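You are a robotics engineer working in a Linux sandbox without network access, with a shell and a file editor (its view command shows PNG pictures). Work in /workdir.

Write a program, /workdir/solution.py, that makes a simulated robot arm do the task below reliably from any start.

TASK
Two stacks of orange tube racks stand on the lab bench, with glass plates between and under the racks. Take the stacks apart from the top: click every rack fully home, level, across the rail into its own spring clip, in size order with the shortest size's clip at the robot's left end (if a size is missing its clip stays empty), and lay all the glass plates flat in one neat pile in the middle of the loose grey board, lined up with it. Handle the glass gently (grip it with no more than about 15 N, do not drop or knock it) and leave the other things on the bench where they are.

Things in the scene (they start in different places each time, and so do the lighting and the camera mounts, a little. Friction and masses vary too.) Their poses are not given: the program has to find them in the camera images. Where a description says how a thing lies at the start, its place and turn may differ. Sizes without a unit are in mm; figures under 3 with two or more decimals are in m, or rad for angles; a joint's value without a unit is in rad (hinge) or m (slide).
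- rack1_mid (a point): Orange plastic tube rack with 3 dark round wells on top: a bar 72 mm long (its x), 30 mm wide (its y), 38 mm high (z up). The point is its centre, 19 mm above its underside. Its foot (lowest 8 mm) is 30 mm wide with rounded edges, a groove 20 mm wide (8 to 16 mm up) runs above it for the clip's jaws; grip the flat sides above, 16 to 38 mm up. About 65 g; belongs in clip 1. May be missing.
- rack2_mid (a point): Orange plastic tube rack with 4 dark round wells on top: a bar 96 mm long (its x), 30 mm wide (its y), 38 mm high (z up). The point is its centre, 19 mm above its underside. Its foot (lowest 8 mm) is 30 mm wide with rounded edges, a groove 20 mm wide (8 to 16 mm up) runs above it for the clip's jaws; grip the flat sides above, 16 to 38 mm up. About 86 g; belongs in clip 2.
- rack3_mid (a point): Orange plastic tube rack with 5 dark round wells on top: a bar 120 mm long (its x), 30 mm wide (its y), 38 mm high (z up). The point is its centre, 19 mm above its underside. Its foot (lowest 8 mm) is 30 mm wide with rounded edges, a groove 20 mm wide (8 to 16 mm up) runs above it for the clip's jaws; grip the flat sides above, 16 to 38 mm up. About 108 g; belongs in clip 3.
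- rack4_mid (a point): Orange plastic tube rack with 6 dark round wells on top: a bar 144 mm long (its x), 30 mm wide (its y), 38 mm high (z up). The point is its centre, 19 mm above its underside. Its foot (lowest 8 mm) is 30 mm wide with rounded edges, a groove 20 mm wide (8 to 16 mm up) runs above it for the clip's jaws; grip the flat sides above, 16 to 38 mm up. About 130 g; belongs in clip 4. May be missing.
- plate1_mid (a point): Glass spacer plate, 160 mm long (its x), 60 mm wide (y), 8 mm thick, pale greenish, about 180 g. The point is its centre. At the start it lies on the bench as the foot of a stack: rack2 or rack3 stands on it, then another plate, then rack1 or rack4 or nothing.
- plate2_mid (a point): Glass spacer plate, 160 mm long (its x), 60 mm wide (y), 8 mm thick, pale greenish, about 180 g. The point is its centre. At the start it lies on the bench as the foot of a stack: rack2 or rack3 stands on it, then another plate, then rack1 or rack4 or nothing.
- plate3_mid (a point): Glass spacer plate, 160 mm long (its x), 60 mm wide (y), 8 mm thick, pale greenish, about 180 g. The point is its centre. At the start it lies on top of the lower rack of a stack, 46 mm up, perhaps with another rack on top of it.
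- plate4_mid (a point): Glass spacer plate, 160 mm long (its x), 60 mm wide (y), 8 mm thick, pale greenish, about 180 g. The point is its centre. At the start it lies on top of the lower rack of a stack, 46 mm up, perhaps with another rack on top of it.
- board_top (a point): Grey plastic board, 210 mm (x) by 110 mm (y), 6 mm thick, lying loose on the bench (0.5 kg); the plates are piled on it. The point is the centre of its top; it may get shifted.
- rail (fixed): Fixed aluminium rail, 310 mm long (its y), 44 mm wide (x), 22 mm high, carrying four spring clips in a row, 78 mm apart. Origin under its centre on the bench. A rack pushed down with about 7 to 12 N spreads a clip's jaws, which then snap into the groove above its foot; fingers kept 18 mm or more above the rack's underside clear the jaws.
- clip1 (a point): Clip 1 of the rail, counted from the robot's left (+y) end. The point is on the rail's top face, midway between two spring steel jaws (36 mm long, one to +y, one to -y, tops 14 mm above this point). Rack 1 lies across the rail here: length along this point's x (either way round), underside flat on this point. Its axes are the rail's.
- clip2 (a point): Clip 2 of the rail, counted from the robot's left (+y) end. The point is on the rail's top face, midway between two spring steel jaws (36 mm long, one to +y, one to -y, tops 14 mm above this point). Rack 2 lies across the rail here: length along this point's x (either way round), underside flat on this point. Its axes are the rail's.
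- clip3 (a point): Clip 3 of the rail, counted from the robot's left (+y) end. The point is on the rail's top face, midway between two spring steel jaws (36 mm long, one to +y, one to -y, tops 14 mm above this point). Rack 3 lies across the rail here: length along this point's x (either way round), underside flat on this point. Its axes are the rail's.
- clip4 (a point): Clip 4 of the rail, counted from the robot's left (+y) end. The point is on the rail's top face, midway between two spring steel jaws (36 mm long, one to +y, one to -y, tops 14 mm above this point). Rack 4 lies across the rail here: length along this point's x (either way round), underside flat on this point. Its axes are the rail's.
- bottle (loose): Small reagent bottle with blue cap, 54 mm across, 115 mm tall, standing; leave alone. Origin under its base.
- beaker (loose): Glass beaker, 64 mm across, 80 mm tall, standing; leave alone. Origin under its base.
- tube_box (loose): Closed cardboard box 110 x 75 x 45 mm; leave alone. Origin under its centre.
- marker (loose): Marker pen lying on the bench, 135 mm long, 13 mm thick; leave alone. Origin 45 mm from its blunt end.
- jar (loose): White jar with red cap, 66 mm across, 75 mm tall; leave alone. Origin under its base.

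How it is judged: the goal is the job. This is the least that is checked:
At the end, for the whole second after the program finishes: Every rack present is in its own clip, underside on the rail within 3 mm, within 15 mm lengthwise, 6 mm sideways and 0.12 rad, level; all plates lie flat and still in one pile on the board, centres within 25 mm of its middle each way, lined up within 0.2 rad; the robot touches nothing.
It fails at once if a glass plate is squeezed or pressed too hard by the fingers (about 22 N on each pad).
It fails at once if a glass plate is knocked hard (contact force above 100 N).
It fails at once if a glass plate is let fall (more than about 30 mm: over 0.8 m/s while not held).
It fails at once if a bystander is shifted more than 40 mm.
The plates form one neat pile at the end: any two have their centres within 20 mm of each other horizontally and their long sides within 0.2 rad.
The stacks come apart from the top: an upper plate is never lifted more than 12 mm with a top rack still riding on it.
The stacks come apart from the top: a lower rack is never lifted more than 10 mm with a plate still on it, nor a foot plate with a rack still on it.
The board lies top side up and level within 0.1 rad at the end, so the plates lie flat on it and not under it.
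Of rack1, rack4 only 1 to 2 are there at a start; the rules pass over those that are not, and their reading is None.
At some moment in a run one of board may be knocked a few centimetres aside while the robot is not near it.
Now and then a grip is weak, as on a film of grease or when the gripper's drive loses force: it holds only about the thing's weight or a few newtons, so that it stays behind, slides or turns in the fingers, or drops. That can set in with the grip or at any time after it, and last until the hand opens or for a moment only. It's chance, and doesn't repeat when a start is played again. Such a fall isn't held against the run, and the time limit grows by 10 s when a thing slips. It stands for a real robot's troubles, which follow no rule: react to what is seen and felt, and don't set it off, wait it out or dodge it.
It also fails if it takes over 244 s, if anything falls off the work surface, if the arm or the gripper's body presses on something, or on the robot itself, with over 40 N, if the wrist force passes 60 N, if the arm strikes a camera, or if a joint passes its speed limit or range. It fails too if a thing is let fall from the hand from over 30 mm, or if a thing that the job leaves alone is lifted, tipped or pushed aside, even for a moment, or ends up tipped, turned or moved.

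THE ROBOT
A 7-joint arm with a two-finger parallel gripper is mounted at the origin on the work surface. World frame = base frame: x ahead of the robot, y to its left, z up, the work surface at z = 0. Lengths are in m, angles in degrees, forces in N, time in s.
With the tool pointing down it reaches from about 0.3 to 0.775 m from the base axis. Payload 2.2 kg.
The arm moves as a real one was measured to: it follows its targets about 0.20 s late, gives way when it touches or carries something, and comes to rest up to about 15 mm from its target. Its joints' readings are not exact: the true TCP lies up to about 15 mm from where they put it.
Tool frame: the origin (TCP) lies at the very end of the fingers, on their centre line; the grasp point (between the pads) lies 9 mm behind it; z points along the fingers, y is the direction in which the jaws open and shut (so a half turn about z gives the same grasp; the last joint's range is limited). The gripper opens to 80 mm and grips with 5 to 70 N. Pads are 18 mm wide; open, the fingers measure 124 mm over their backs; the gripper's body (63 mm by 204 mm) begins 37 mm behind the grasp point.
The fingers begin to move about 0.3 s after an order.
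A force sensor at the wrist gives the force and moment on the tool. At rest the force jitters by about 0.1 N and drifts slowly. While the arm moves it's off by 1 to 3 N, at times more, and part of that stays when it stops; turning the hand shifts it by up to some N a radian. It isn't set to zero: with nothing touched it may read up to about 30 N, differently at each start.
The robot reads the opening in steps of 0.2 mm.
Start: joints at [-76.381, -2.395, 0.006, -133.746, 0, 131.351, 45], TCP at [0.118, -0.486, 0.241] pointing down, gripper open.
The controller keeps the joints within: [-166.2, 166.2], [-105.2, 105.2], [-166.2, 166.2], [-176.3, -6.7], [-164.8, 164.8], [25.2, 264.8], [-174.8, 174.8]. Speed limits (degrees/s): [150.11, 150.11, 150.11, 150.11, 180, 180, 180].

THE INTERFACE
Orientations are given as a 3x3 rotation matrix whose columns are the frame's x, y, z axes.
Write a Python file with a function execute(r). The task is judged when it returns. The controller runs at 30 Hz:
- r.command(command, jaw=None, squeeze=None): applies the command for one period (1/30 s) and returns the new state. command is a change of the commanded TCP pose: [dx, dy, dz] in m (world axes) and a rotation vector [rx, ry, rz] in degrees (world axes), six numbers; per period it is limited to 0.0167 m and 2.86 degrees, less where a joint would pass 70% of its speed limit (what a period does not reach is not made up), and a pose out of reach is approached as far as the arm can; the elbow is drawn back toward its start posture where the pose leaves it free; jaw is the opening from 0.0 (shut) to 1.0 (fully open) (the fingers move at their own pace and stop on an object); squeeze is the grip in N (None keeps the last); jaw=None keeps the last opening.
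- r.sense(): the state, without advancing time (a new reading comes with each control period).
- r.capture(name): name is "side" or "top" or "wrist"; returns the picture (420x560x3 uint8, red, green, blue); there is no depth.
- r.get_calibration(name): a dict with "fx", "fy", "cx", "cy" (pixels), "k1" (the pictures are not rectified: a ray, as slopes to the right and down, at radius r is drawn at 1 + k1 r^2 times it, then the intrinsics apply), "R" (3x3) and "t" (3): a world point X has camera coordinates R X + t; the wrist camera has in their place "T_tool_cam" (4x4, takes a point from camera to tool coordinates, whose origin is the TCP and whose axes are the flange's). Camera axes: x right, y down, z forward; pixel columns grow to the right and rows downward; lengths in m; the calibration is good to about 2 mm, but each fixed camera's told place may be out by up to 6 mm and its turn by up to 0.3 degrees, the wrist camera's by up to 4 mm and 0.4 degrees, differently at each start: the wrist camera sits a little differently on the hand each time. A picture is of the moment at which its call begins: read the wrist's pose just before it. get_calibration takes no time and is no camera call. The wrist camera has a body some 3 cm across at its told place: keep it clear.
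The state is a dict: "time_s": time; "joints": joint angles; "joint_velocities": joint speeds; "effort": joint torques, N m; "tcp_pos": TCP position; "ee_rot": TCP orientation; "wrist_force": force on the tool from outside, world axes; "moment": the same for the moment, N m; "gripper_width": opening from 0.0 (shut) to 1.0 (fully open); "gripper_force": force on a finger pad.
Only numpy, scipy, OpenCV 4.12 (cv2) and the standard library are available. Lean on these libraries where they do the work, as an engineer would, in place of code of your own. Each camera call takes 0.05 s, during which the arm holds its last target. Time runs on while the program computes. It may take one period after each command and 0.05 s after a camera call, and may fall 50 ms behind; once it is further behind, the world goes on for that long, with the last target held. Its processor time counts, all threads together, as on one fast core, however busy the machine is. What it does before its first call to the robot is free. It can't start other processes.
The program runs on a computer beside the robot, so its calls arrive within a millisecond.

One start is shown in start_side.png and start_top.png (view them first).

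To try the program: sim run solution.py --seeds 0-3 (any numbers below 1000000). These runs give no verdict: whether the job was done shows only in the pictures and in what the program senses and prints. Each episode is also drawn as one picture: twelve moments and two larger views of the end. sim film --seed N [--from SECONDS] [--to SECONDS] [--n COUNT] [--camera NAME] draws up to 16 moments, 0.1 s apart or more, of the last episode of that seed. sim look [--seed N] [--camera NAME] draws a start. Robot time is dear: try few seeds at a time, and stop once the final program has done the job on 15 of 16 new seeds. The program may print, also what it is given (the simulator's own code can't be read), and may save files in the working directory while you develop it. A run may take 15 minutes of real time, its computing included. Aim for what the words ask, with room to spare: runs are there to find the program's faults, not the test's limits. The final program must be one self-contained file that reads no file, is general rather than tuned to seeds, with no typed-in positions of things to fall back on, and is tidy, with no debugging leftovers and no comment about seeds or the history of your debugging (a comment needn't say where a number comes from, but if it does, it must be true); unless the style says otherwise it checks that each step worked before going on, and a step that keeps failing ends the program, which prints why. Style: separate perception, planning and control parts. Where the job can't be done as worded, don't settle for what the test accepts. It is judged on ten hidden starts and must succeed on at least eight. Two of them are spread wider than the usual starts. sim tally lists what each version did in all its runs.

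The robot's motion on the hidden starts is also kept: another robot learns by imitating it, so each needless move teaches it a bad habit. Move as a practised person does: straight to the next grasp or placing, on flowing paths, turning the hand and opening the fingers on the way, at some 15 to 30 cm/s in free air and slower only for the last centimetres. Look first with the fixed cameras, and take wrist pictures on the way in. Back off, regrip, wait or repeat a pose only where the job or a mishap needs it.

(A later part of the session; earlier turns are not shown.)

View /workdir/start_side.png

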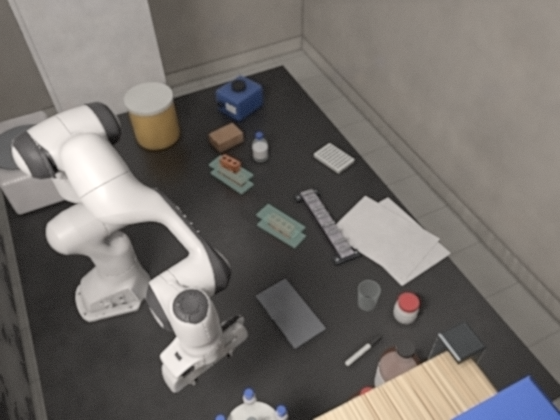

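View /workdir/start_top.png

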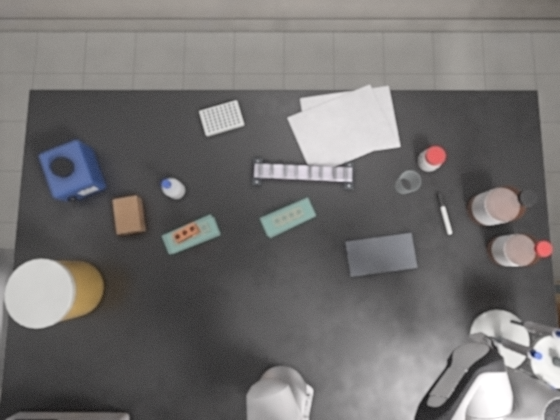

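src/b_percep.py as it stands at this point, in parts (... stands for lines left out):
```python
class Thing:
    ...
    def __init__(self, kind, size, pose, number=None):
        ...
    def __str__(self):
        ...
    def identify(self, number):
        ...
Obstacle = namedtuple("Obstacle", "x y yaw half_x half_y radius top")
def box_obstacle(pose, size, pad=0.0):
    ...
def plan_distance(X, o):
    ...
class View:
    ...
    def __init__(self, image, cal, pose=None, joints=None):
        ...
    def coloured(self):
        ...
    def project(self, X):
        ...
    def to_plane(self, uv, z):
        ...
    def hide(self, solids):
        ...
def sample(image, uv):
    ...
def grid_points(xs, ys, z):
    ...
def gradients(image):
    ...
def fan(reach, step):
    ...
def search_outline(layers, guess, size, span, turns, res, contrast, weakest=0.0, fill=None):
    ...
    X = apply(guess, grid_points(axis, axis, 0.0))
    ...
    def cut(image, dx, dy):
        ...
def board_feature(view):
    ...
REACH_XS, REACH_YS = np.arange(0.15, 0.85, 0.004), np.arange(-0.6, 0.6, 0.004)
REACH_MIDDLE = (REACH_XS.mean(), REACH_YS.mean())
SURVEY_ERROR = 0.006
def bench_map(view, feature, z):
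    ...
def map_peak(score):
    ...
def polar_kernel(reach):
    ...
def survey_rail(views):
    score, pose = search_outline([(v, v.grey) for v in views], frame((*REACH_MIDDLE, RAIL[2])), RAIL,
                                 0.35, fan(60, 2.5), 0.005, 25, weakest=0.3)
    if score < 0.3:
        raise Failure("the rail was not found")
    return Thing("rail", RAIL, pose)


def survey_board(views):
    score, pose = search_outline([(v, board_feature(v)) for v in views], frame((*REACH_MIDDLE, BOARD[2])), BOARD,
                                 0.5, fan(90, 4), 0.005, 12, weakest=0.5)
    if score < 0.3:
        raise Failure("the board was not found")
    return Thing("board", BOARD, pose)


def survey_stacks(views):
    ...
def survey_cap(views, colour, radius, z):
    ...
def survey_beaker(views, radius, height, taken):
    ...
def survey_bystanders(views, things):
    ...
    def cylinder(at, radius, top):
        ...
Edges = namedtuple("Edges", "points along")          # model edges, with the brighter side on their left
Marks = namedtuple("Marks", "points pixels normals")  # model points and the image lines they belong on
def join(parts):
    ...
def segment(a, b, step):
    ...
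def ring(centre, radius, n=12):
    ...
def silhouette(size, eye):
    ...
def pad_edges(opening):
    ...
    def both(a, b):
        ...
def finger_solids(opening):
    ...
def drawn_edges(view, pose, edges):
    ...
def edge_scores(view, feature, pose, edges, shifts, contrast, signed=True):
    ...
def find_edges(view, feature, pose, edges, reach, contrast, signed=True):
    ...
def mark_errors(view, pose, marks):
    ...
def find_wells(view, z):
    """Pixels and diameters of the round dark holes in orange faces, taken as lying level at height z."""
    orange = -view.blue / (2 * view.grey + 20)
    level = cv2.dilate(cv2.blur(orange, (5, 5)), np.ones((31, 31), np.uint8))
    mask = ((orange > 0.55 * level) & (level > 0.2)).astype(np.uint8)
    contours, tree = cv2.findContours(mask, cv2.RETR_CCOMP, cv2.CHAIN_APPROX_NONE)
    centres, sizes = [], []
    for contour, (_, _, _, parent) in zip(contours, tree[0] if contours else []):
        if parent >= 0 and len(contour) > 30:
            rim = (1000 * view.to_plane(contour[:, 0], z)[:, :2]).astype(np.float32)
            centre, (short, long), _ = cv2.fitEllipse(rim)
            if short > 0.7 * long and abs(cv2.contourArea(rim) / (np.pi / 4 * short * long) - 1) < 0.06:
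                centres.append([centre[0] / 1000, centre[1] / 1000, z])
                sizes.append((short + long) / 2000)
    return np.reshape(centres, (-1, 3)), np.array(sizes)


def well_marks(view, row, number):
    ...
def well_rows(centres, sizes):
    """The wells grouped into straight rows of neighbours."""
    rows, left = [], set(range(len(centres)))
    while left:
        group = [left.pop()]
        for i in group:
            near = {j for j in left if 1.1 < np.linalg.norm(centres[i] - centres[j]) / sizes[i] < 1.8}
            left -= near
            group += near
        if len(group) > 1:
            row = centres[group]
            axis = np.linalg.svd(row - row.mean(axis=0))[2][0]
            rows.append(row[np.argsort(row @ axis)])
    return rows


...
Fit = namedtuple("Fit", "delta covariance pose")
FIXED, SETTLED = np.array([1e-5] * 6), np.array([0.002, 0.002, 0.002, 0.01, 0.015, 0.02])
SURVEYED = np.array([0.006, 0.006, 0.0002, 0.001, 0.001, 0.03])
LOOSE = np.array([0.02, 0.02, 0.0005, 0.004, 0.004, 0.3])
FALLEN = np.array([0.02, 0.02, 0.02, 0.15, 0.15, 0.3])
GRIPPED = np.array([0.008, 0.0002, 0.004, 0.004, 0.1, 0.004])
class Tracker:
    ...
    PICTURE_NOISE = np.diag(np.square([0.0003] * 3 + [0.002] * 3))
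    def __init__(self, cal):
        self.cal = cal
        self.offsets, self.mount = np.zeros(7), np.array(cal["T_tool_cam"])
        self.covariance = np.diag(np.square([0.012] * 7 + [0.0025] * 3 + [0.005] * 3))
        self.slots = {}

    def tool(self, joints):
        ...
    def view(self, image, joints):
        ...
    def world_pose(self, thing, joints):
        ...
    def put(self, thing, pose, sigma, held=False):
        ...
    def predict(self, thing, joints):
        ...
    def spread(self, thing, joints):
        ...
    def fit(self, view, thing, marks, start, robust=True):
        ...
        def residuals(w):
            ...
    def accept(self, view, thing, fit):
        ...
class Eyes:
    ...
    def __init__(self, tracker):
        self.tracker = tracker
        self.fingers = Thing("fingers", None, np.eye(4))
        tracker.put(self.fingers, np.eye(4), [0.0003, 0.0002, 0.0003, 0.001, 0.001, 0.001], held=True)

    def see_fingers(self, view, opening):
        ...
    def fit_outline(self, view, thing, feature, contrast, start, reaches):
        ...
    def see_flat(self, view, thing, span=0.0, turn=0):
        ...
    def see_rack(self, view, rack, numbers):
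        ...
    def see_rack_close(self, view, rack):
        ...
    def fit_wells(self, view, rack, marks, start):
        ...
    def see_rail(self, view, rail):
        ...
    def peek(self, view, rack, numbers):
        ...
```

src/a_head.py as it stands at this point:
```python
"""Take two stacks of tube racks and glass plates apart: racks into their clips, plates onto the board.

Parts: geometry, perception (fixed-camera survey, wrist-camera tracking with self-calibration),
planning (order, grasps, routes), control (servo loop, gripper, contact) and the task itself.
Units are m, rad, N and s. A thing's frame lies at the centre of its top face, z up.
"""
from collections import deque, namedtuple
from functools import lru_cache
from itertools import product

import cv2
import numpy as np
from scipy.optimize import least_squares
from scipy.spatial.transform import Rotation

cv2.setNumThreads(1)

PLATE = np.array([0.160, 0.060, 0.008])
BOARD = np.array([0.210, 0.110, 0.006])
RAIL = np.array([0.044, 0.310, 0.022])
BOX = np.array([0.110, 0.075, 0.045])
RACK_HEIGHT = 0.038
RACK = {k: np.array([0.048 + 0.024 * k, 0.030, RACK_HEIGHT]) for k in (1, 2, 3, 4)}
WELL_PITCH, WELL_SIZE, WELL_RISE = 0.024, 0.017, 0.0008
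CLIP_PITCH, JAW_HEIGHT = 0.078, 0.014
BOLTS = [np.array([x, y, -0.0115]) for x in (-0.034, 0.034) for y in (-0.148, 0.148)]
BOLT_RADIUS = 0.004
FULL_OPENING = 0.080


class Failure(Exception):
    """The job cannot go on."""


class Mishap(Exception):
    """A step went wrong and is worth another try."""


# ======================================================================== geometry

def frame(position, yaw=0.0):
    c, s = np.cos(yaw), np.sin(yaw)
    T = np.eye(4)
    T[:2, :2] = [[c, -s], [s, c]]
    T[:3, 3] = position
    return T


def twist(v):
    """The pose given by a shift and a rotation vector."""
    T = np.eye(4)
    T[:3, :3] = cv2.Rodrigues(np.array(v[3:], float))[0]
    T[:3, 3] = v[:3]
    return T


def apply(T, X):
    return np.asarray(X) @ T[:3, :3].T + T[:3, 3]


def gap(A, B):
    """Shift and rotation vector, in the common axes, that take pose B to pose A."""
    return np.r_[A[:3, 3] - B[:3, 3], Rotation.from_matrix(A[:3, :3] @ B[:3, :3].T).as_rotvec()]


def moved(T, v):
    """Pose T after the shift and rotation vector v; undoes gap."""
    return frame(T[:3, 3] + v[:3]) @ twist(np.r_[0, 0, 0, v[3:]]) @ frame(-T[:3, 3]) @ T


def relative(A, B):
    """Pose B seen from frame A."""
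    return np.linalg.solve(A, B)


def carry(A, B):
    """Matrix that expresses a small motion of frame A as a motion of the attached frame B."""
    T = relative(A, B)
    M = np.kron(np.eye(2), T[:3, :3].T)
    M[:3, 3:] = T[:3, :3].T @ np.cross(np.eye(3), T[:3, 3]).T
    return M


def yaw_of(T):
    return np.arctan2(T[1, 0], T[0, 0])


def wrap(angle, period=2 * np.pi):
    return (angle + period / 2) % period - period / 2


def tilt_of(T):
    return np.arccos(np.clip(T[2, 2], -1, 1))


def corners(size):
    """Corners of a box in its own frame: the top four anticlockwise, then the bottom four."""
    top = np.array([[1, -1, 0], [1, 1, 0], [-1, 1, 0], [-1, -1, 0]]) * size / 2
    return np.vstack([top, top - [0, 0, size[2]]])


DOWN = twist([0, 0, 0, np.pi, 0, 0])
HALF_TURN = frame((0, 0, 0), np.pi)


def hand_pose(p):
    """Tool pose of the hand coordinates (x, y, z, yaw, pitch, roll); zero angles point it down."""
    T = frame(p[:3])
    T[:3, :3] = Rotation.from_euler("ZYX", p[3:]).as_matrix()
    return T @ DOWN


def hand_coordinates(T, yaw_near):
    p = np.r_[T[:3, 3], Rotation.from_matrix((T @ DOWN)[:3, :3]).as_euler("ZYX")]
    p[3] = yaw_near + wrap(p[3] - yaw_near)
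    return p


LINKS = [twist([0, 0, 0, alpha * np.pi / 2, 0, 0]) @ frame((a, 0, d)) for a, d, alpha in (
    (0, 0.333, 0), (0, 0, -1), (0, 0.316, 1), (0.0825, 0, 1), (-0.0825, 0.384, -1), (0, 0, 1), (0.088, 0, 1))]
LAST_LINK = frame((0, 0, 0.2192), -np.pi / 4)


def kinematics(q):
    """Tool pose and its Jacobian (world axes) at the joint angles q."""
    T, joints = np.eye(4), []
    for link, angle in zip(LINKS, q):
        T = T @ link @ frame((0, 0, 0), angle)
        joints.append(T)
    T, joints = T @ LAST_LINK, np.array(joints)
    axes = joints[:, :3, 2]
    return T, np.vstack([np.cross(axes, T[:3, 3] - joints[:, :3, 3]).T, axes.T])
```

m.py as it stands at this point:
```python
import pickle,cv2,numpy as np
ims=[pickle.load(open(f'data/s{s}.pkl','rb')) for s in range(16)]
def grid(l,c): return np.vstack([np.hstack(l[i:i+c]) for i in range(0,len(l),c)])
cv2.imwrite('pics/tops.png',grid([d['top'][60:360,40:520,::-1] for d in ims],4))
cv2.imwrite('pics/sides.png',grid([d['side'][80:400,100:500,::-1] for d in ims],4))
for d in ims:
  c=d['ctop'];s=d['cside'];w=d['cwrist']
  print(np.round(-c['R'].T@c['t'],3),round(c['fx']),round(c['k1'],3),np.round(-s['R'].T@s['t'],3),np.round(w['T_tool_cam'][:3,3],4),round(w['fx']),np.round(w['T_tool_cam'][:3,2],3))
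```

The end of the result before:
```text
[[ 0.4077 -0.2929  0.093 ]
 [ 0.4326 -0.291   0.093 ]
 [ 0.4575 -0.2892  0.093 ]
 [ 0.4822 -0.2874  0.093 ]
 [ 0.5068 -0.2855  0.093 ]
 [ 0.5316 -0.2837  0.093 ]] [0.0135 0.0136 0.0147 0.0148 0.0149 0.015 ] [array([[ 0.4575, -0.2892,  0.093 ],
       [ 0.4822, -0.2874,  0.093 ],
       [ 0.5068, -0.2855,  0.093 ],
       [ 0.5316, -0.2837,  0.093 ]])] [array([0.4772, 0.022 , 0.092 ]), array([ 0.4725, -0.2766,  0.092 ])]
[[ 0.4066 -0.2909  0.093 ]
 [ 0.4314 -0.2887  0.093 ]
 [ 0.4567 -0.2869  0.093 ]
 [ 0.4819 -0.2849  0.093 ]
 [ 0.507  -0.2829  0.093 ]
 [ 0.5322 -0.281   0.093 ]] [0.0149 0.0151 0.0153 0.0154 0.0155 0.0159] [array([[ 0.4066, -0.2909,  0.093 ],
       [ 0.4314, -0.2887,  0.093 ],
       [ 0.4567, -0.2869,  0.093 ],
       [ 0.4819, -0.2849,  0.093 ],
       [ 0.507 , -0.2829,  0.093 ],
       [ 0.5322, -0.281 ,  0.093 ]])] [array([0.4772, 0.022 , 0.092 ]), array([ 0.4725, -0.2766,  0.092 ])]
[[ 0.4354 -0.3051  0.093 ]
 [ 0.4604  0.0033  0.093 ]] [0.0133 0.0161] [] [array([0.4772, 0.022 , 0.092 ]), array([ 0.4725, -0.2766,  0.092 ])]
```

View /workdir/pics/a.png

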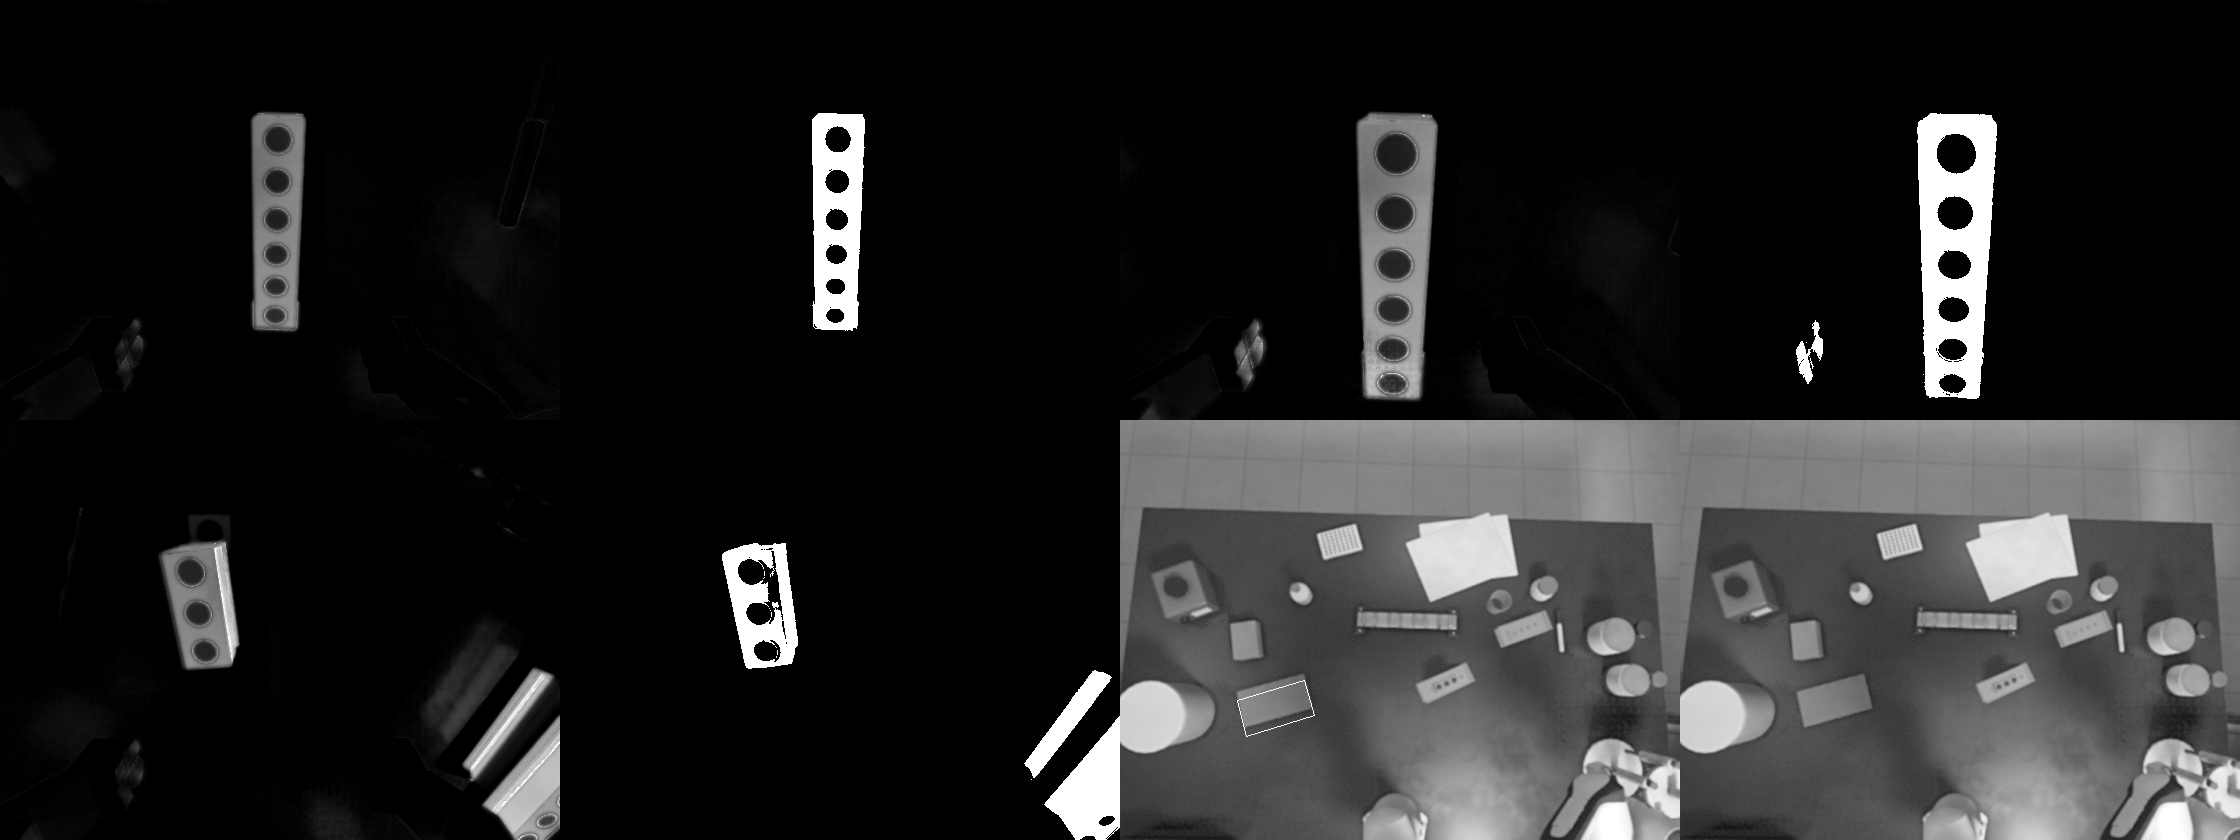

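```bash
cd /workdir; python3 - <<'E'
p='/workdir/src/b_percep.py';s=open(p).read()
s=s.replace('''    orange = -view.blue / (2 * view.grey + 20)
    level = cv2.dilate(cv2.blur(orange, (5, 5)), np.ones((31, 31), np.uint8))
    mask = ((orange > 0.55 * level) & (level > 0.2)).astype(np.uint8)
''','''    orange = np.clip(-view.blue, 0, 255).astype(np.uint8)
    level = cv2.morphologyEx(cv2.blur(orange, (3, 3)), cv2.MORPH_CLOSE, np.ones((91, 91), np.uint8))
    mask = ((orange > level // 2) & (level > 35)).astype(np.uint8)
''')
s=s.replace("1.1 < np.linalg.norm(centres[i] - centres[j]) / sizes[i] < 1.8","1.1 < np.linalg.norm(centres[i] - centres[j]) / sizes[i] < 2.1")
s=s.replace('''        raise Failure("the board was not found")
    return Thing("board", BOARD, pose)''','''        raise Failure("the board was not found")
    return Thing("board", BOARD, search_board(views[0], pose)[1])''')
s=s.replace('''def survey_board(views):''','''def search_board(view, guess):
    return search_outline([(view, board_feature(view))], guess, BOARD, 0.07, fan(30, 2), 0.003, 10, weakest=0.5)


def survey_board(views):''')
s=s.replace("[0.0025] * 3 + [0.005] * 3","[0.003] * 3 + [0.007] * 3").replace("[0.0003, 0.0002, 0.0003, 0.001, 0.001, 0.001]","[0.0004, 0.0003, 0.0004, 0.01, 0.01, 0.01]")
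s=s.replace("WELL_PITCH, WELL_SIZE, WELL_RISE","WELL_PITCH, WELL_RISE")
open(p,'w').write(s)
E
sed -i 's/WELL_PITCH, WELL_SIZE, WELL_RISE = 0.024, 0.017, 0.0008/WELL_PITCH, WELL_RISE = 0.024, 0.0008/' src/a_head.py
cat > src/c_plan.py <<'E'

# ======================================================================== planning

Grasp = namedtuple("Grasp", "shift lean")       # along the thing, and the hand's lean about the jaws' axis
Step = namedtuple("Step", "stack grasp pick_turned place_turned cost")

GRIP_DEPTH = {"rack": 0.0155, "plate": 0.0063}  # of the fingertips below the top face
OPENING = {"rack": 0.050, "plate": FULL_OPENING}
RELEASE_ROOM = 0.012
PAD_HALF_WIDTH = 0.009
CLEARANCE, TRAVEL_CLEARANCE = 0.008, 0.015
GRASPS = [Grasp(shift, np.radians(lean)) for shift, lean in product((0, -0.01, 0.01, -0.02, 0.02), (0, -12, 12, -24))]


class Scene:
    """What lies where. stacks holds the things still to be moved, each stack from the bottom up."""

    def __init__(self, rail, board, stacks, bystanders):
        self.rail, self.board, self.stacks, self.bystanders = rail, board, stacks, bystanders
        self.clipped, self.pile = [], []

    def things(self):
        return [t for stack in self.stacks for t in stack] + self.clipped + self.pile

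    def numbers(self, rack):
        """The sizes that a rack may have."""
        known = {t.number for t in self.things()}
        return (rack.number,) if rack.number else tuple(k for k in (2, 3) if k not in known)

    def seat(self, number):
        return self.rail.pose @ frame((0, (2.5 - number) * CLIP_PITCH, RACK_HEIGHT))

    def layer(self, index):
        return self.board.pose @ frame((0, 0, (index + 1) * PLATE[2]))

    def destinations(self, thing, plates_down):
        return [self.layer(plates_down)] if thing.kind == "plate" else [self.seat(k) for k in self.numbers(thing)]

    def fixtures(self):
        return self.bystanders + [box_obstacle(self.rail.pose @ frame((0, 0, JAW_HEIGHT)), RAIL, 0.003)]

    def obstacles(self, but):
        return self.fixtures() + [box_obstacle(t.pose, t.size) for t in self.things() + [self.board] if t is not but]


def grasp_frame(kind, grasp, turned):
    """The tool's pose in the thing's frame."""
    lift = PAD_HALF_WIDTH * abs(np.sin(grasp.lean))
    T = hand_pose(np.array([grasp.shift, 0, lift - GRIP_DEPTH[kind], 0, grasp.lean, 0]))
    return HALF_TURN @ T if turned else T


@lru_cache
def hand_points(opening):
    """Points on the fingers, the gripper's body, the camera and the wrist, in the tool frame."""
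    fingers = [(x, side * (opening / 2 + y), z) for x, side, (y, z) in
               product((-0.01, 0.01), (-1, 1), ((0, 0), (0.014, 0), (0.016, -0.016), (0.022, -0.03)))]
    body = product(np.linspace(-0.0315, 0.0315, 5), np.linspace(-0.102, 0.102, 15), (-0.046,))
    flanks = product((-0.0315, 0.0315), np.linspace(-0.102, 0.102, 11), (-0.062, -0.08, -0.11))
    camera = product((0.065, 0.101), (-0.008, 0.028), (-0.073,))
    wrist = [(0.06 * np.cos(a), 0.06 * np.sin(a), -0.13) for a in np.arange(8) * np.pi / 4]
    return np.array([*fingers, *body, *flanks, *camera, *wrist])


def underside(size):
    return grid_points(np.linspace(-0.5, 0.5, 9) * size[0], np.linspace(-0.5, 0.5, 3) * size[1], -size[2]).reshape(-1, 3)


@lru_cache
def grasp_points(kind, opening):
    """The hand's points in the thing's frame, by (grasp, turned)."""
    return np.array([[apply(grasp_frame(kind, grasp, turned), hand_points(opening)) for turned in (0, 1)]
                     for grasp in GRASPS])


def clearance(X, obstacles):
    """Least distance from each set of points to the obstacles; negative where they overlap."""
    least = np.full(X.shape[:-2], CLEARANCE)
    middle = X.reshape(-1, 3)[0]
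    for o in obstacles:
        if plan_distance(middle, o) < 0.2:
            across, above = plan_distance(X, o), X[..., 2] - o.top
            least = np.minimum(least, np.maximum(across, above).min(axis=-1))
    return least


def crowding(room):
    return ((CLEARANCE - room) / 0.002) ** 2


def wrist_yaw(T):
    """The tool's yaw, counted so that the last joint is at mid range when it equals the bearing plus 45 degrees."""
    middle = np.arctan2(T[1, 3], T[0, 3]) + np.pi / 4
    return middle + wrap(yaw_of(T) - middle), middle


def strain(T):
    """Cost of a tool pose that is near the end of the last joint's range or of the arm's reach."""
    yaw, middle = wrist_yaw(T)
    reach = np.hypot(*apply(T, (0, 0, -0.22))[:2])
    return (max(abs(yaw - middle) - np.radians(150), 0) / 0.03) ** 2 + (max(reach - 0.74, 0.3 - reach, 0) / 0.005) ** 2


def choose_grasp(thing, goals, at_pick, at_place, yaw_now=None):
    """(grasp, pick_turned, place_turned, cost) that keeps the hand clear at both ends with little turning."""
    kind = thing.kind
    opened, released = grasp_points(kind, OPENING[kind]), grasp_points(kind, thing.size[1] + RELEASE_ROOM)
    overhang = min(clearance(apply(goal, underside(thing.size)), at_place) for goal in goals)
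    best = None
    for i, grasp in enumerate(GRASPS):
        effort = (grasp.shift / 0.014) ** 2 + (grasp.lean / 0.25) ** 2 + 0.7 * any(grasp) + crowding(overhang)
        if best and effort >= best[-1]:
            continue
        picks = [thing.pose @ grasp_frame(kind, grasp, turned) for turned in (0, 1)]
        places = [goals[0] @ grasp_frame(kind, grasp, turned) for turned in (0, 1)]
        pick_cost = crowding(clearance(apply(thing.pose, opened[i]), at_pick)) + [strain(T) for T in picks]
        place_cost = crowding(np.min([clearance(apply(goal, released[i]), at_place) for goal in goals], axis=0)) \
            + [strain(T) for T in places]
        for a, b in product((0, 1), repeat=2):
            cost = effort + pick_cost[a] + place_cost[b]
            if yaw_now is not None:
                start, end = wrist_yaw(picks[a])[0], wrist_yaw(places[b])[0]
                cost += 0.3 * (abs(start - yaw_now) + abs(end - start)) + 0.1 * abs(end - wrist_yaw(places[b])[1])
            if not best or cost < best[-1]:
                best = (grasp, a, b, cost)
    return best


def plan_step(scene, hand):
    """The first step of the order of work that leaves the hand the most room."""
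    stacks, fixtures = scene.stacks, scene.fixtures()

    def step(heights, index, yaw_now=None):
        thing = stacks[index][heights[index] - 1]
        done = [t for stack, n in zip(stacks, heights) for t in stack[n:]]
        plates = len(scene.pile) + sum(t.kind == "plate" for t in done)
        others = [box_obstacle(t.pose, t.size) for i, n in enumerate(heights) if i != index for t in stacks[i][:n]]
        below = [box_obstacle(t.pose, t.size) for t in stacks[index][:heights[index] - 1]]
        racks = [box_obstacle(scene.seat(k), RACK[k]) for t in scene.clipped + done if t.kind == "rack"
                 for k in scene.numbers(t) if thing.kind == "plate" or t.number]
        pile = [box_obstacle(scene.layer(plates - 1), PLATE)] if plates else []
        at_place = others + below + racks + (fixtures if thing.kind == "plate" else scene.bystanders + pile)
        return Step(index, *choose_grasp(thing, scene.destinations(thing, plates),
                                         fixtures + others + racks + pile, at_place, yaw_now))

    def options(heights):
        return [(i, heights[:i] + (n - 1,) + heights[i + 1:]) for i, n in enumerate(heights) if n]

    @lru_cache(None)
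    def cost_to_finish(heights):
        best = np.inf if any(heights) else 0.0
        for i, after in options(heights):
            if best > 0:
                best = min(best, step(heights, i).cost + cost_to_finish(after))
        return best

    def total(choice):
        first, after = choice
        top = stacks[first.stack][-1].pose[:3, 3]
        return first.cost + cost_to_finish(after) + 2 * np.linalg.norm(top[:2] - hand[:2]) - 15 * top[2]

    heights = tuple(map(len, stacks))
    return min(((step(heights, i, hand[3]), after) for i, after in options(heights)), key=total)[0]


class Move:
    """One smooth stroke of the hand coordinates; the reference path is the sum of overlapping strokes."""

    def __init__(self, change, start, cruise, ramp):
        self.change, self.start, self.ramp, self.cruise = np.array(change, float), start, ramp, max(cruise, ramp)

    @classmethod
    def paced(cls, change, start, speed, ramp):
        """A stroke that stays below the given speed and the hand's top turning rate."""
        return cls(change, start, max(np.linalg.norm(change[:3]) / speed, np.linalg.norm(change[3:]) / 1.15), ramp)

    @property
    def end(self):
        return self.start + self.cruise + self.ramp

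    def progress(self, t):
        def run_up(dt):
            u = np.clip(dt / self.ramp, 0, 1)
            return self.ramp * u ** 3 * (1 - u / 2) + np.maximum(dt - self.ramp, 0)

        return (run_up(t - self.start) - run_up(t - self.start - self.cruise)) / self.cruise


def vertical(dz):
    return np.array([0, 0, dz, 0, 0, 0])


def plan_route(start, goal, points, obstacles, lowest, now):
    """Rise, traverse and descent, overlapped as far as the obstacles allow. points move with the tool."""
    across = Move.paced((goal - start) * [1, 1, 0, 1, 1, 1], now, 0.29, 0.4)
    length = np.linalg.norm(across.change[:2]) + 0.1 * np.abs(across.change[3:]).max()
    stations = np.linspace(0, 1, int(length / 0.015) + 2)
    X = np.array([apply(hand_pose((start + s * across.change) * [1, 1, 0, 1, 1, 1]), points) for s in stations])
    needed = np.zeros(len(stations))
    for o in obstacles:
        over = np.where(plan_distance(X, o) < TRAVEL_CLEARANCE, o.top + TRAVEL_CLEARANCE - X[..., 2], 0)
        needed = np.maximum(needed, over.max(axis=1))
    top = max(start[2], goal[2], lowest, needed.max() if length > 0.004 else 0)
    rise = Move.paced(vertical(top - start[2]), now, 0.22, 0.3)
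    descent = Move.paced(vertical(goal[2] - top), now, 0.16, 0.35)

    def safe(strokes):
        t = np.arange(now, across.end, 0.03)
        s = across.progress(t)
        z = start[2] + sum(m.change[2] * m.progress(t) for m in strokes)
        under_way = (s * length > 0.002) & ((1 - s) * length > 0.002)
        return np.all((z > np.interp(s, stations, needed) - 0.002) | ~under_way)

    while not safe([rise]):
        across.start += 0.05
    descent.start = max(across.end + 0.05 - (descent.end - descent.start), rise.end - rise.ramp if top > start[2] else now)
    while not safe([rise, descent]):
        descent.start += 0.05
    return [rise, across, descent]

E
cat > src/d_ctrl.py <<'E'

# ======================================================================== control

class Arm:
    """Follows the reference path with a PID loop on the calibrated tool pose, and works the gripper."""

    PERIOD, LAG = 1 / 30, 0.18
    KP, KI, KD = 1.0, 5.0, 0.06

    def __init__(self, robot, tracker):
        self.robot, self.tracker = robot, tracker
        self.state = robot.sense()
        self.target = frame(self.state["tcp_pos"])
        self.target[:3, :3] = self.state["ee_rot"]
        self.base = hand_coordinates(self.target, wrist_yaw(self.target)[0])
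        self.moves = []
        self.offsets, self.integral = np.zeros(7), np.zeros(6)
        self.opening, self.squeeze = FULL_OPENING, None
        self.forces = deque([self.state["wrist_force"]], maxlen=15)
        self.holding = None

    time = property(lambda self: self.state["time_s"])
    joints = property(lambda self: np.radians(self.state["joints"]))
    width = property(lambda self: self.state["gripper_width"] * FULL_OPENING)
    pose = property(lambda self: self.tracker.tool(self.joints))
    force = property(lambda self: (self.forces[-1] + self.forces[-2]) / 2)
    goal = property(lambda self: self.base + sum(m.change for m in self.moves))
    arrival = property(lambda self: max([m.end for m in self.moves], default=0.0))

    def reference(self, t):
        return self.base + sum(m.change * m.progress(t) for m in self.moves)

    def error(self):
        """From the tool to the end of the path."""
        return gap(hand_pose(self.goal), self.pose)

    def add(self, *moves):
        self.sense()
        self.moves += moves

    def sense(self):
        self.state = self.robot.sense()
        return self.time

    def steer(self, goal, speed=0.12, ramp=0.2):
        """Bend the rest of the path so that it ends at goal."""
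        self.add(Move.paced(goal - self.goal, self.sense(), speed, ramp))

    def halt(self, unload=False):
        """Drop the rest of the path and stay where the tool is; unload lets go of a push."""
        self.base = hand_coordinates(self.pose, self.reference(self.time)[3])
        self.moves = []
        if unload is not False:
            self.integral = unload

    def step(self):
        now = self.sense()
        for move in [m for m in self.moves if m.end < now - 2 * self.LAG]:
            self.moves.remove(move)
            self.base = self.base + move.change
        self.offsets += 0.2 * (self.tracker.offsets - self.offsets)
        pose, jacobian = kinematics(self.joints + self.offsets)
        due = hand_pose(self.reference(now - self.LAG))
        error = gap(due, pose)
        rate = gap(hand_pose(self.reference(now - self.LAG + 0.01)), due) / 0.01 \
            - jacobian @ np.radians(self.state["joint_velocities"])
        self.integral += self.KI * self.PERIOD * np.clip(error, -0.01, 0.01)
        wanted = moved(hand_pose(self.reference(now + self.PERIOD / 2)),
                       gap(kinematics(self.joints)[0], pose) + self.KP * error + self.integral + self.KD * rate)
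        change = gap(wanted, self.target)
        change[:3] /= max(1, np.linalg.norm(change[:3]) / 0.0165)
        change[3:] /= max(1, np.linalg.norm(change[3:]) / 0.049)
        self.target = moved(self.target, change)
        self.state = self.robot.command(np.r_[change[:3], np.degrees(change[3:])],
                                        jaw=self.opening / FULL_OPENING, squeeze=self.squeeze)
        self.forces.append(self.state["wrist_force"])
        if self.holding and self.width < self.holding.size[1] - 0.004:
            raise Mishap(f"{self.holding} slipped out of the fingers")

    def wait(self, done, timeout):
        """Keep following the path until done() is true; tells whether it became so in time."""
        deadline = self.time + timeout
        while not done():
            if self.time > deadline:
                return False
            self.step()
        return True

    def finish(self):
        self.wait(lambda: self.time > self.arrival + self.LAG, np.inf)

    def resting_force(self):
        return np.median(self.forces, axis=0)

    def lower(self, goal, speed):
        """Go down to goal, expecting to touch nothing."""
        zero, relaxed = self.resting_force(), self.integral.copy()
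        self.steer(goal, speed, 0.3)

        def there():
            if (self.force - zero)[2] > 7:
                self.halt(relaxed)
                raise Mishap("the hand met something on its way down")
            error = self.error()
            return abs(error[2]) < 0.003 and np.hypot(*error[:2]) < 0.003

        self.wait(there, self.arrival - self.time + 1.5)

    def grip(self, thing, squeeze):
        self.opening, self.squeeze = 0.0, squeeze
        widths = deque(maxlen=3)

        def closed():
            widths.append(self.width)
            return self.width < thing.size[1] - 0.005 or \
                (len(widths) == 3 and np.ptp(widths) < 0.0003 and self.state["gripper_force"] > 0.7 * squeeze)

        if not self.wait(closed, 1.5) or abs(self.width - thing.size[1]) > 0.003:
            raise Mishap(f"the grip on {thing} failed: {self.width * 1000:.0f} mm, {self.state['gripper_force']:.0f} N")
        self.holding = thing

    def let_go(self, opening):
        self.holding, self.opening = None, min(opening, FULL_OPENING)

    def press(self, z, speed, enough, limit):
        """Go down to just below height z until the push reaches enough there, or limit anywhere.

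        Returns the last push, and stays in place without pushing.
        """
        zero, relaxed = self.resting_force(), self.integral.copy()
        self.steer(np.r_[self.goal[:2], z - 0.001, self.goal[3:]], speed, 0.3)

        def push():
            return (self.force - zero)[2]

        def landed():
            return push() > (enough if self.pose[2, 3] < z + 0.0025 else limit)

        if not self.wait(landed, self.arrival + self.LAG - self.time):
            self.steer(self.goal + vertical(-0.003), 0.008, 0.1)
            self.wait(landed, 0.8)
        last = push()
        self.halt(np.r_[self.integral[:2], relaxed[2], self.integral[3:]])
        return last

E
cat > src/e_task.py <<'E'

# ======================================================================== the task

SQUEEZE = {"rack": 45.0, "plate": 13.0}
TRIES = 5


class Job:
    def __init__(self, robot):
        self.robot = robot
        self.cal = {name: robot.get_calibration(name) for name in ("top", "side", "wrist")}
        self.tracker = Tracker(self.cal["wrist"])
        self.eyes = Eyes(self.tracker)
        self.arm = Arm(robot, self.tracker)
        views = [self.fixed_view("top"), self.fixed_view("side")]
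        rail, board, stacks = survey_rail(views), survey_board(views), survey_stacks(views)
        self.scene = Scene(rail, board, stacks, survey_bystanders(views, [rail, board] + [s[0] for s in stacks]))
        for thing in (rail, board):
            self.tracker.put(thing, thing.pose, SURVEYED)
        self.eyes.see_fingers(self.wrist_view(), self.arm.width)

    # ------------------------------------------------------------ looking

    def fixed_view(self, name):
        return View(self.robot.capture(name), self.cal[name])

    def wrist_view(self):
        self.arm.sense()
        return self.tracker.view(self.robot.capture("wrist"), self.arm.joints)

    def focus(self, view, thing):
        """Mask the fingers and whatever stands higher than the thing."""
        tool = self.tracker.tool(view.joints)
        level = self.tracker.world_pose(thing, view.joints)[2, 3] + 0.004
        others = [t for t in {*self.scene.things(), self.arm.holding} if t and t is not thing]
        boxes = [apply(self.tracker.world_pose(t, view.joints), corners(t.size)) for t in others]
        view.hide([apply(tool, solid) for solid in finger_solids(self.arm.width)] +
                  [box for box in boxes if box[:, 2].max() > level])
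        return view

    def in_view(self, pose, points, margin=10):
        """Which of a frame's points the wrist camera would show now."""
        camera = apply(relative(self.arm.pose @ self.tracker.mount, pose), points)
        cal = self.cal["wrist"]
        reach = np.array([(cal["cx"] - margin) / cal["fx"], (cal["cy"] - margin) / cal["fy"]])
        return np.all(np.abs(camera[:, :2]) < reach * camera[:, 2:], axis=1)

    def see_loose(self, view, thing):
        self.focus(view, thing)
        if thing.kind == "rack":
            return self.eyes.see_rack(view, thing, self.scene.numbers(thing))
        return self.eyes.see_flat(view, thing, 0.03, 40)

    def see_close(self, view, thing):
        self.focus(view, thing)
        return self.eyes.see_rack_close(view, thing) if thing.kind == "rack" else self.eyes.see_flat(view, thing)

    def see_rail(self, view):
        return self.eyes.see_rail(self.focus(view, self.scene.rail), self.scene.rail)

    def see_board(self, view):
        return self.eyes.see_flat(self.focus(view, self.scene.board), self.scene.board, 0.03, 10)

    # ------------------------------------------------------------ moving

    def travel(self, thing, goal, lowest, look, ready):
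        """Fly to goal(), taking pictures on the way and steering by them.

        Returns a little before the end of the path, so that the next stroke can flow on from it.
        """
        arm = self.arm
        points = hand_points(max(arm.opening, OPENING[thing.kind]) if not arm.holding else thing.size[1])
        if arm.holding:
            points = np.vstack([points, apply(thing.pose, underside(thing.size))])
        obstacles = self.scene.obstacles(but=arm.holding)
        arm.add(*plan_route(arm.goal, goal(), points, obstacles, lowest, arm.sense()))
        clear_at, next_look = arm.goal[2], 0.0
        while True:
            arm.step()
            near = arm.time > arm.arrival - 0.2
            if not arm.holding and (near or arm.time > arm.moves[0].end - 0.1 if arm.moves else True):
                arm.opening = OPENING[thing.kind]
            if arm.time > next_look and look(near):
                next_look = arm.time + 0.35
                if np.abs(goal() - arm.goal).max() > 0.0003:
                    arm.steer(goal())
            if arm.time > arm.arrival - 0.2 and ready():
                return True
            if arm.time > arm.arrival + 0.8:
                return False

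    def pick(self, thing, step):
        arm, scene = self.arm, self.scene
        self.tracker.put(thing, thing.pose, LOOSE)
        held = grasp_frame(thing.kind, step.grasp, step.pick_turned)
        yaw = wrist_yaw(thing.pose @ held)[0]
        stack = scene.stacks[step.stack]

        def grasp():
            return hand_coordinates(thing.pose @ held, yaw)

        def look(near):
            distance = np.linalg.norm(arm.pose[:2, 3] - thing.pose[:2, 3])
            if distance < (0.13, 0.05, 0.015, 0)[min(thing.sightings, 3)] and \
                    (near or self.in_view(thing.pose, corners(thing.size)[:4]).all()):
                view = self.wrist_view()
                if self.see_loose(view, thing) and thing.sightings == 2 and len(stack) == 3:
                    self.eyes.peek(view, stack[1], scene.numbers(stack[1]))
                return True
            if scene.rail.sightings < 2 and self.in_view(scene.rail.pose, BOLTS, 40).sum() >= 2:
                self.see_rail(self.wrist_view())
                return True
            return False

        hover = vertical(GRIP_DEPTH[thing.kind] + 0.028)
        if not self.travel(thing, lambda: grasp() + hover, thing.pose[2, 3] + 0.065, look, lambda: thing.sightings >= 2):
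            if not thing.sightings:
                raise Mishap(f"{thing} is not where it was expected")
        arm.lower(grasp(), 0.09)
        arm.grip(thing, SQUEEZE[thing.kind])
        gripped = hand_coordinates(relative(thing.pose, arm.pose), np.pi * step.pick_turned)
        centred = hand_pose(np.array([gripped[0], 0, gripped[2], np.pi * step.pick_turned, gripped[4], 0]))
        self.tracker.put(thing, np.linalg.inv(centred), GRIPPED, held=True)
        stack.pop()

    def place(self, thing, step):
        arm, scene = self.arm, self.scene
        is_rack = thing.kind == "rack"
        base = scene.rail if is_rack else scene.board
        turn = HALF_TURN if step.pick_turned != step.place_turned else np.eye(4)

        def seat():
            return scene.seat(thing.number) if is_rack else scene.layer(len(scene.pile))

        yaw = wrist_yaw(seat() @ turn @ np.linalg.inv(thing.pose))[0]
        seen, start = base.sightings, arm.pose[2, 3]

        def home():
            return hand_coordinates(seat() @ turn @ np.linalg.inv(thing.pose), yaw)

        def look(near):
            distance = np.linalg.norm(arm.error()[:2])
            if not thing.sightings and arm.pose[2, 3] > start + 0.02 or \
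                    distance < (0.15, 0.07, 0.02, 0)[min(base.sightings - seen, 3)]:
                view = self.wrist_view()
                self.tracker.put(thing, thing.pose, GRIPPED, held=True)
                ok = self.see_close(view, thing)
                if distance < 0.15:
                    self.see_rail(view) if is_rack else self.see_board(view)
                return True
            return False

        hover = vertical(JAW_HEIGHT + 0.008 if is_rack else 0.012)
        self.travel(thing, lambda: home() + hover, home()[2] + 0.06, look, lambda: base.sightings > seen)
        arm.wait(lambda: np.linalg.norm(arm.error()[:2]) < 0.0015 and abs(arm.error()[2]) < 0.008, 1.5)
        push = arm.press(home()[2], 0.03, 16, 28) if is_rack else arm.press(home()[2], 0.025, 3, 6)
        arm.let_go(thing.size[1] + RELEASE_ROOM)
        arm.step()
        self.tracker.put(thing, arm.pose @ thing.pose, SETTLED)
        (scene.clipped if is_rack else scene.pile).append(thing)
        arm.wait(lambda: arm.width > thing.size[1] + 0.003, 1.0)
        ok = self.see_close(self.wrist_view(), thing)
        print(thing, round(arm.time, 1), ok, round(push, 1), (gap(relative(seat() @ turn, thing.pose), np.eye(4)) * 1000).round(1), step)

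    def run(self):
        while any(self.scene.stacks):
            step = plan_step(self.scene, self.arm.goal)
            thing = self.scene.stacks[step.stack][-1]
            self.pick(thing, step)
            self.place(thing, step)
        self.arm.steer(self.arm.goal + vertical(0.08), 0.2, 0.3)
        self.arm.finish()


def execute(r):
    try:
        Job(r).run()
    except (Failure, Mishap) as reason:
        print(f"Stopped: {reason}")
E
cat > src/z_dev.py <<'E'

import pickle as _pk, time as _tm, os as _os
np.set_printoptions(suppress=True, linewidth=200)
_execute = execute
_L = dict(steps=[], pics=[], ev=[])
def _wrap(cls, name):
    f = getattr(cls, name)
    def g(self, *a, **k):
        t0 = _tm.process_time(); out = f(self, *a, **k)
        th = [x for x in a if isinstance(x, Thing)]
        tr = self.tracker
        _L['ev'].append((len(_L['pics']) - 1, _L['pics'][-1][0]['time_s'], name, str(th[0]) if th else '', out if out is None else bool(out), _tm.process_time() - t0,
            [(str(t), tr.world_pose(t, a[0].joints), t.size) for t in th], a[0].pose.copy(), tr.offsets.copy(), gap(tr.mount, tr.cal['T_tool_cam']), np.packbits(a[0].clear > .5)))
        return out
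    setattr(cls, name, g)
for _n in [n for n in dir(Eyes) if n.startswith('see_') or n == 'peek']: _wrap(Eyes, _n)
_step = Arm.step
def _logstep(self):
    _L['steps'].append((self.time, self.reference(self.time - self.LAG), self.pose, self.state, self.integral.copy()))
    _step(self)
Arm.step = _logstep
class _Proxy:
    def __init__(s, r): s.r = r
    def __getattr__(s, n): return getattr(s.r, n)
    def capture(s, n):
        st = s.r.sense(); im = s.r.capture(n); _L['pics'].append((st, n, im)); return im
    def command(s, c, jaw=None, squeeze=None):
        jaw, squeeze = _fault(s.r.sense(), jaw, squeeze)
        return s.r.command(c, jaw=jaw, squeeze=squeeze)
def _fault(st, jaw, squeeze): return jaw, squeeze
#FAULT
def execute(r):
    _L['cal'] = {n: r.get_calibration(n) for n in ('top', 'side', 'wrist')}
    try: _execute(_Proxy(r))
    finally:
        for n in ('top', 'side', 'wrist'): _L['end_' + n] = r.capture(n)
        _pk.dump(_L, open('/workdir/data/run_%.3f.pkl' % _L['cal']['top']['t'][0], 'wb'))
E
cat > mk.sh <<'E'
cat src/a_head.py src/b_percep.py src/c_plan.py src/d_ctrl.py src/e_task.py > solution.py; cat solution.py src/z_dev.py > dev.py
E
cat > go.sh <<'E'
# usage: go.sh prog seeds...
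p=$1; shift
for s in "$@"; do sim run $p --seeds $s-$s | grep -v '^1 run'; f=$(ls data/run_*.pkl 2>/dev/null); [ -n "$f" ] && mv $f data/r$s.pkl; done; true
E
sh mk.sh; cat > t10.py <<'E'
from solution import *
import pickle,time
for s in range(48):
    d=pickle.load(open(f'data/s{s}.pkl','rb'));vs=View(d['top'],d['ctop']),View(d['side'],d['cside'])
    rail,board,st=survey_rail(vs),survey_board(vs),survey_stacks(vs)
    by=survey_bystanders(vs,[rail,board]+[k[0] for k in st])
    for order in ((2,3),(3,2)):
        import copy
        sc=Scene(rail,board,copy.deepcopy(st),by);hand=np.array([.12,-.49,.24,-1.33,0,0]);o=[];tm=0;worst=0
        while any(sc.stacks):
            t0=time.process_time();p=plan_step(sc,hand);tm=max(tm,time.process_time()-t0)
            k=sc.stacks[p.stack];t=k.pop()
            if len(k)==2:k[1].identify(order[p.stack])
            t.pose=sc.destinations(t,len(sc.pile))[0];(sc.pile if t.kind=='plate' else sc.clipped).append(t)
            T=t.pose@grasp_frame(t.kind,p.grasp,p.place_turned);hand=hand_coordinates(T,wrist_yaw(T)[0])
            o.append('AB'[p.stack]+(f'({p.grasp.shift*1e3:.0f},{np.degrees(p.grasp.lean):.0f},c{p.cost:.0f})' if any(p.grasp) or p.cost>3 else ''))
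        print(s,' '.join(o),round(tm,2),end='  ||  ')
    print()
E
python3 t10.py
```

```text
0 A B A B B A A B(0,-12,c2) 0.18  ||  0 A B A B B A A B(0,-12,c2) 0.18  ||  
1 A B A A B A B B 0.11  ||  1 A B A A B A(-20,-24,c13) B B 0.1  ||  
2 A B A A B B A B 0.02  ||  2 A B A A B B A B 0.01  ||  
3 B A A A B B A B 0.01  ||  3 B A A A B B A B 0.01  ||  
4 A A A B B B B 0.04  ||  4 A A A B B B B 0.04  ||  
5 A A A B B B B 0.09  ||  5 A A A B B B B 0.1  ||  
6 B B A A B(10,12,c16) B(20,12,c84) A 0.13  ||  6 B B A A B(10,12,c17) B(-20,-12,c84) A 0.14  ||  
7 A A B A B B A B 0.01  ||  7 A A B A B B A B 0.01  ||  
8 A B B(20,12,c44) B A(20,12,c44) B(20,12,c44) A A(20,12,c44) 0.26  ||  8 A B B(20,12,c44) B A(20,12,c44) B(20,12,c44) A A(20,12,c44) 0.25  ||  
9 B A A A B B B A 0.01  ||  9 B A A A B B A B 0.01  ||  
10 B A B B A B A 0.01  ||  10 B A B B B A A 0.01  ||  
11 A B A(10,12,c3) A B(10,12,c3) B A(-10,-12,c3) B(10,12,c3) 0.12  ||  11 A B A(10,12,c3) A B(10,12,c3) B A(-10,-12,c3) B(10,12,c3) 0.14  ||  
12 B B B A A B(-20,-24,c6) A 0.08  ||  12 B B B A A B(-20,-24,c6) A 0.08  ||  
13 B B A A B B A(0,-12,c2) 0.04  ||  13 B B A A B B A(0,-12,c2) 0.04  ||  
14 B A B B A B A 0.01  ||  14 B A B B A B A 0.01  ||  
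15 B A B B B A A 0.03  ||  15 B A B B B A A 0.03  ||  
16 A B A A B B A B 0.02  ||  16 A B A A B B A B 0.01  ||  
17 A A B B A B B 0.01  ||  17 A A B B A B B 0.01  ||  
18 B B B A A B A 0.01  ||  18 B B B A A B A 0.01  ||  
19 B B B A A B(-10,0,c2) A 0.04  ||  19 B B B A A B(-10,0,c2) A 0.04  ||  
20 B A A B A A B B 0.01  ||  20 B A A B A A B B 0.01  ||  
21 A B B A A A B B 0.01  ||  21 A B B A A A B B 0.01  ||  
22 B B A A A A B B 0.04  ||  22 B B A A A B A B 0.05  ||  
23 A A A B B A B B 0.01  ||  23 A A A B B A B B 0.01  ||  
24 A A A B B B B 0.08  ||  24 A A A B B B B 0.07  ||  
25 A(10,12,c3) A A A B B B B 0.12  ||  25 A(10,12,c3) A A A B B B B 0.11  ||  
26 A B A A B B A B 0.05  ||  26 A B A A B B A B 0.05  ||  
27 B B B A A B(-20,-24,c6) A 0.09  ||  27 B B B A A B(-20,-24,c6) A 0.08  ||  
28 A A B B A A B B 0.01  ||  28 A A B B A A B B 0.02  ||  
29 A A A B B B B A(-20,-24,c8) 0.11  ||  29 A A A B B B B A(-20,-24,c8) 0.1  ||  
30 B B(-20,-12,c4) B B(-10,-12,c3) A(-20,-12,c4) A(-10,0,c2) A A(-10,0,c2) 0.2  ||  30 B B(-20,-12,c4) B B(10,12,c4) A(-20,-12,c4) A(-10,0,c2) A A(-10,0,c2) 0.21  ||  
31 B B A B B A(-10,-12,c7) A(-10,-12,c22) 0.15  ||  31 B B A B B A(-10,-12,c7) A(-10,-12,c22) 0.13  ||  
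32 B A A A B A B B 0.04  ||  32 B A A A B A B B 0.04  ||  
33 B A B A A B B 0.11  ||  33 B A B A A(-20,-24,c53) B B 0.11  ||  
34 B B A A B B A A(0,-12,c2) 0.1  ||  34 B B A A B B A A(0,-12,c2) 0.1  ||  
35 A A B B(0,-12,c2) B B A 0.04  ||  35 A A B B(0,-12,c2) B B A 0.04  ||  
36 B B B A A B A 0.01  ||  36 B B B A A B A 0.01  ||  
37 A(0,-24,c4) A A B B(0,12,c2) B A B 0.13  ||  37 A(0,-24,c4) A A B B(0,12,c2) B B A 0.12  ||  
38 B B A B A A B A 0.02  ||  38 B B A B A A B A 0.02  ||  
39 B A A A B A B B 0.02  ||  39 B A A A B A B B 0.02  ||  
40 B B A B B A A 0.01  ||  40 B B A B B A A 0.01  ||  
41 B B B A A B A A 0.02  ||  41 B B B A A B A A 0.02  ||  
42 A(20,0,c6) B B A B A B A(10,0,c11) 0.15  ||  42 A(20,0,c6) B B A B B A A(-10,0,c11) 0.14  ||  
43 A B A B A B A B 0.02  ||  43 A B A B A A B B 0.01  ||  
44 B A(-10,-12,c3) A A B A B B 0.05  ||  44 B A(-10,-12,c3) A A B A B B 0.06  ||  
45 B B B A B A A 0.07  ||  45 B B B A A B(-20,-12,c4) A 0.08  ||  
46 A B B B A B A 0.05  ||  46 A A B B B B A 0.04  ||  
47 B B B A A B A 0.03  ||  47 B B B A A B A 0.03  ||
```

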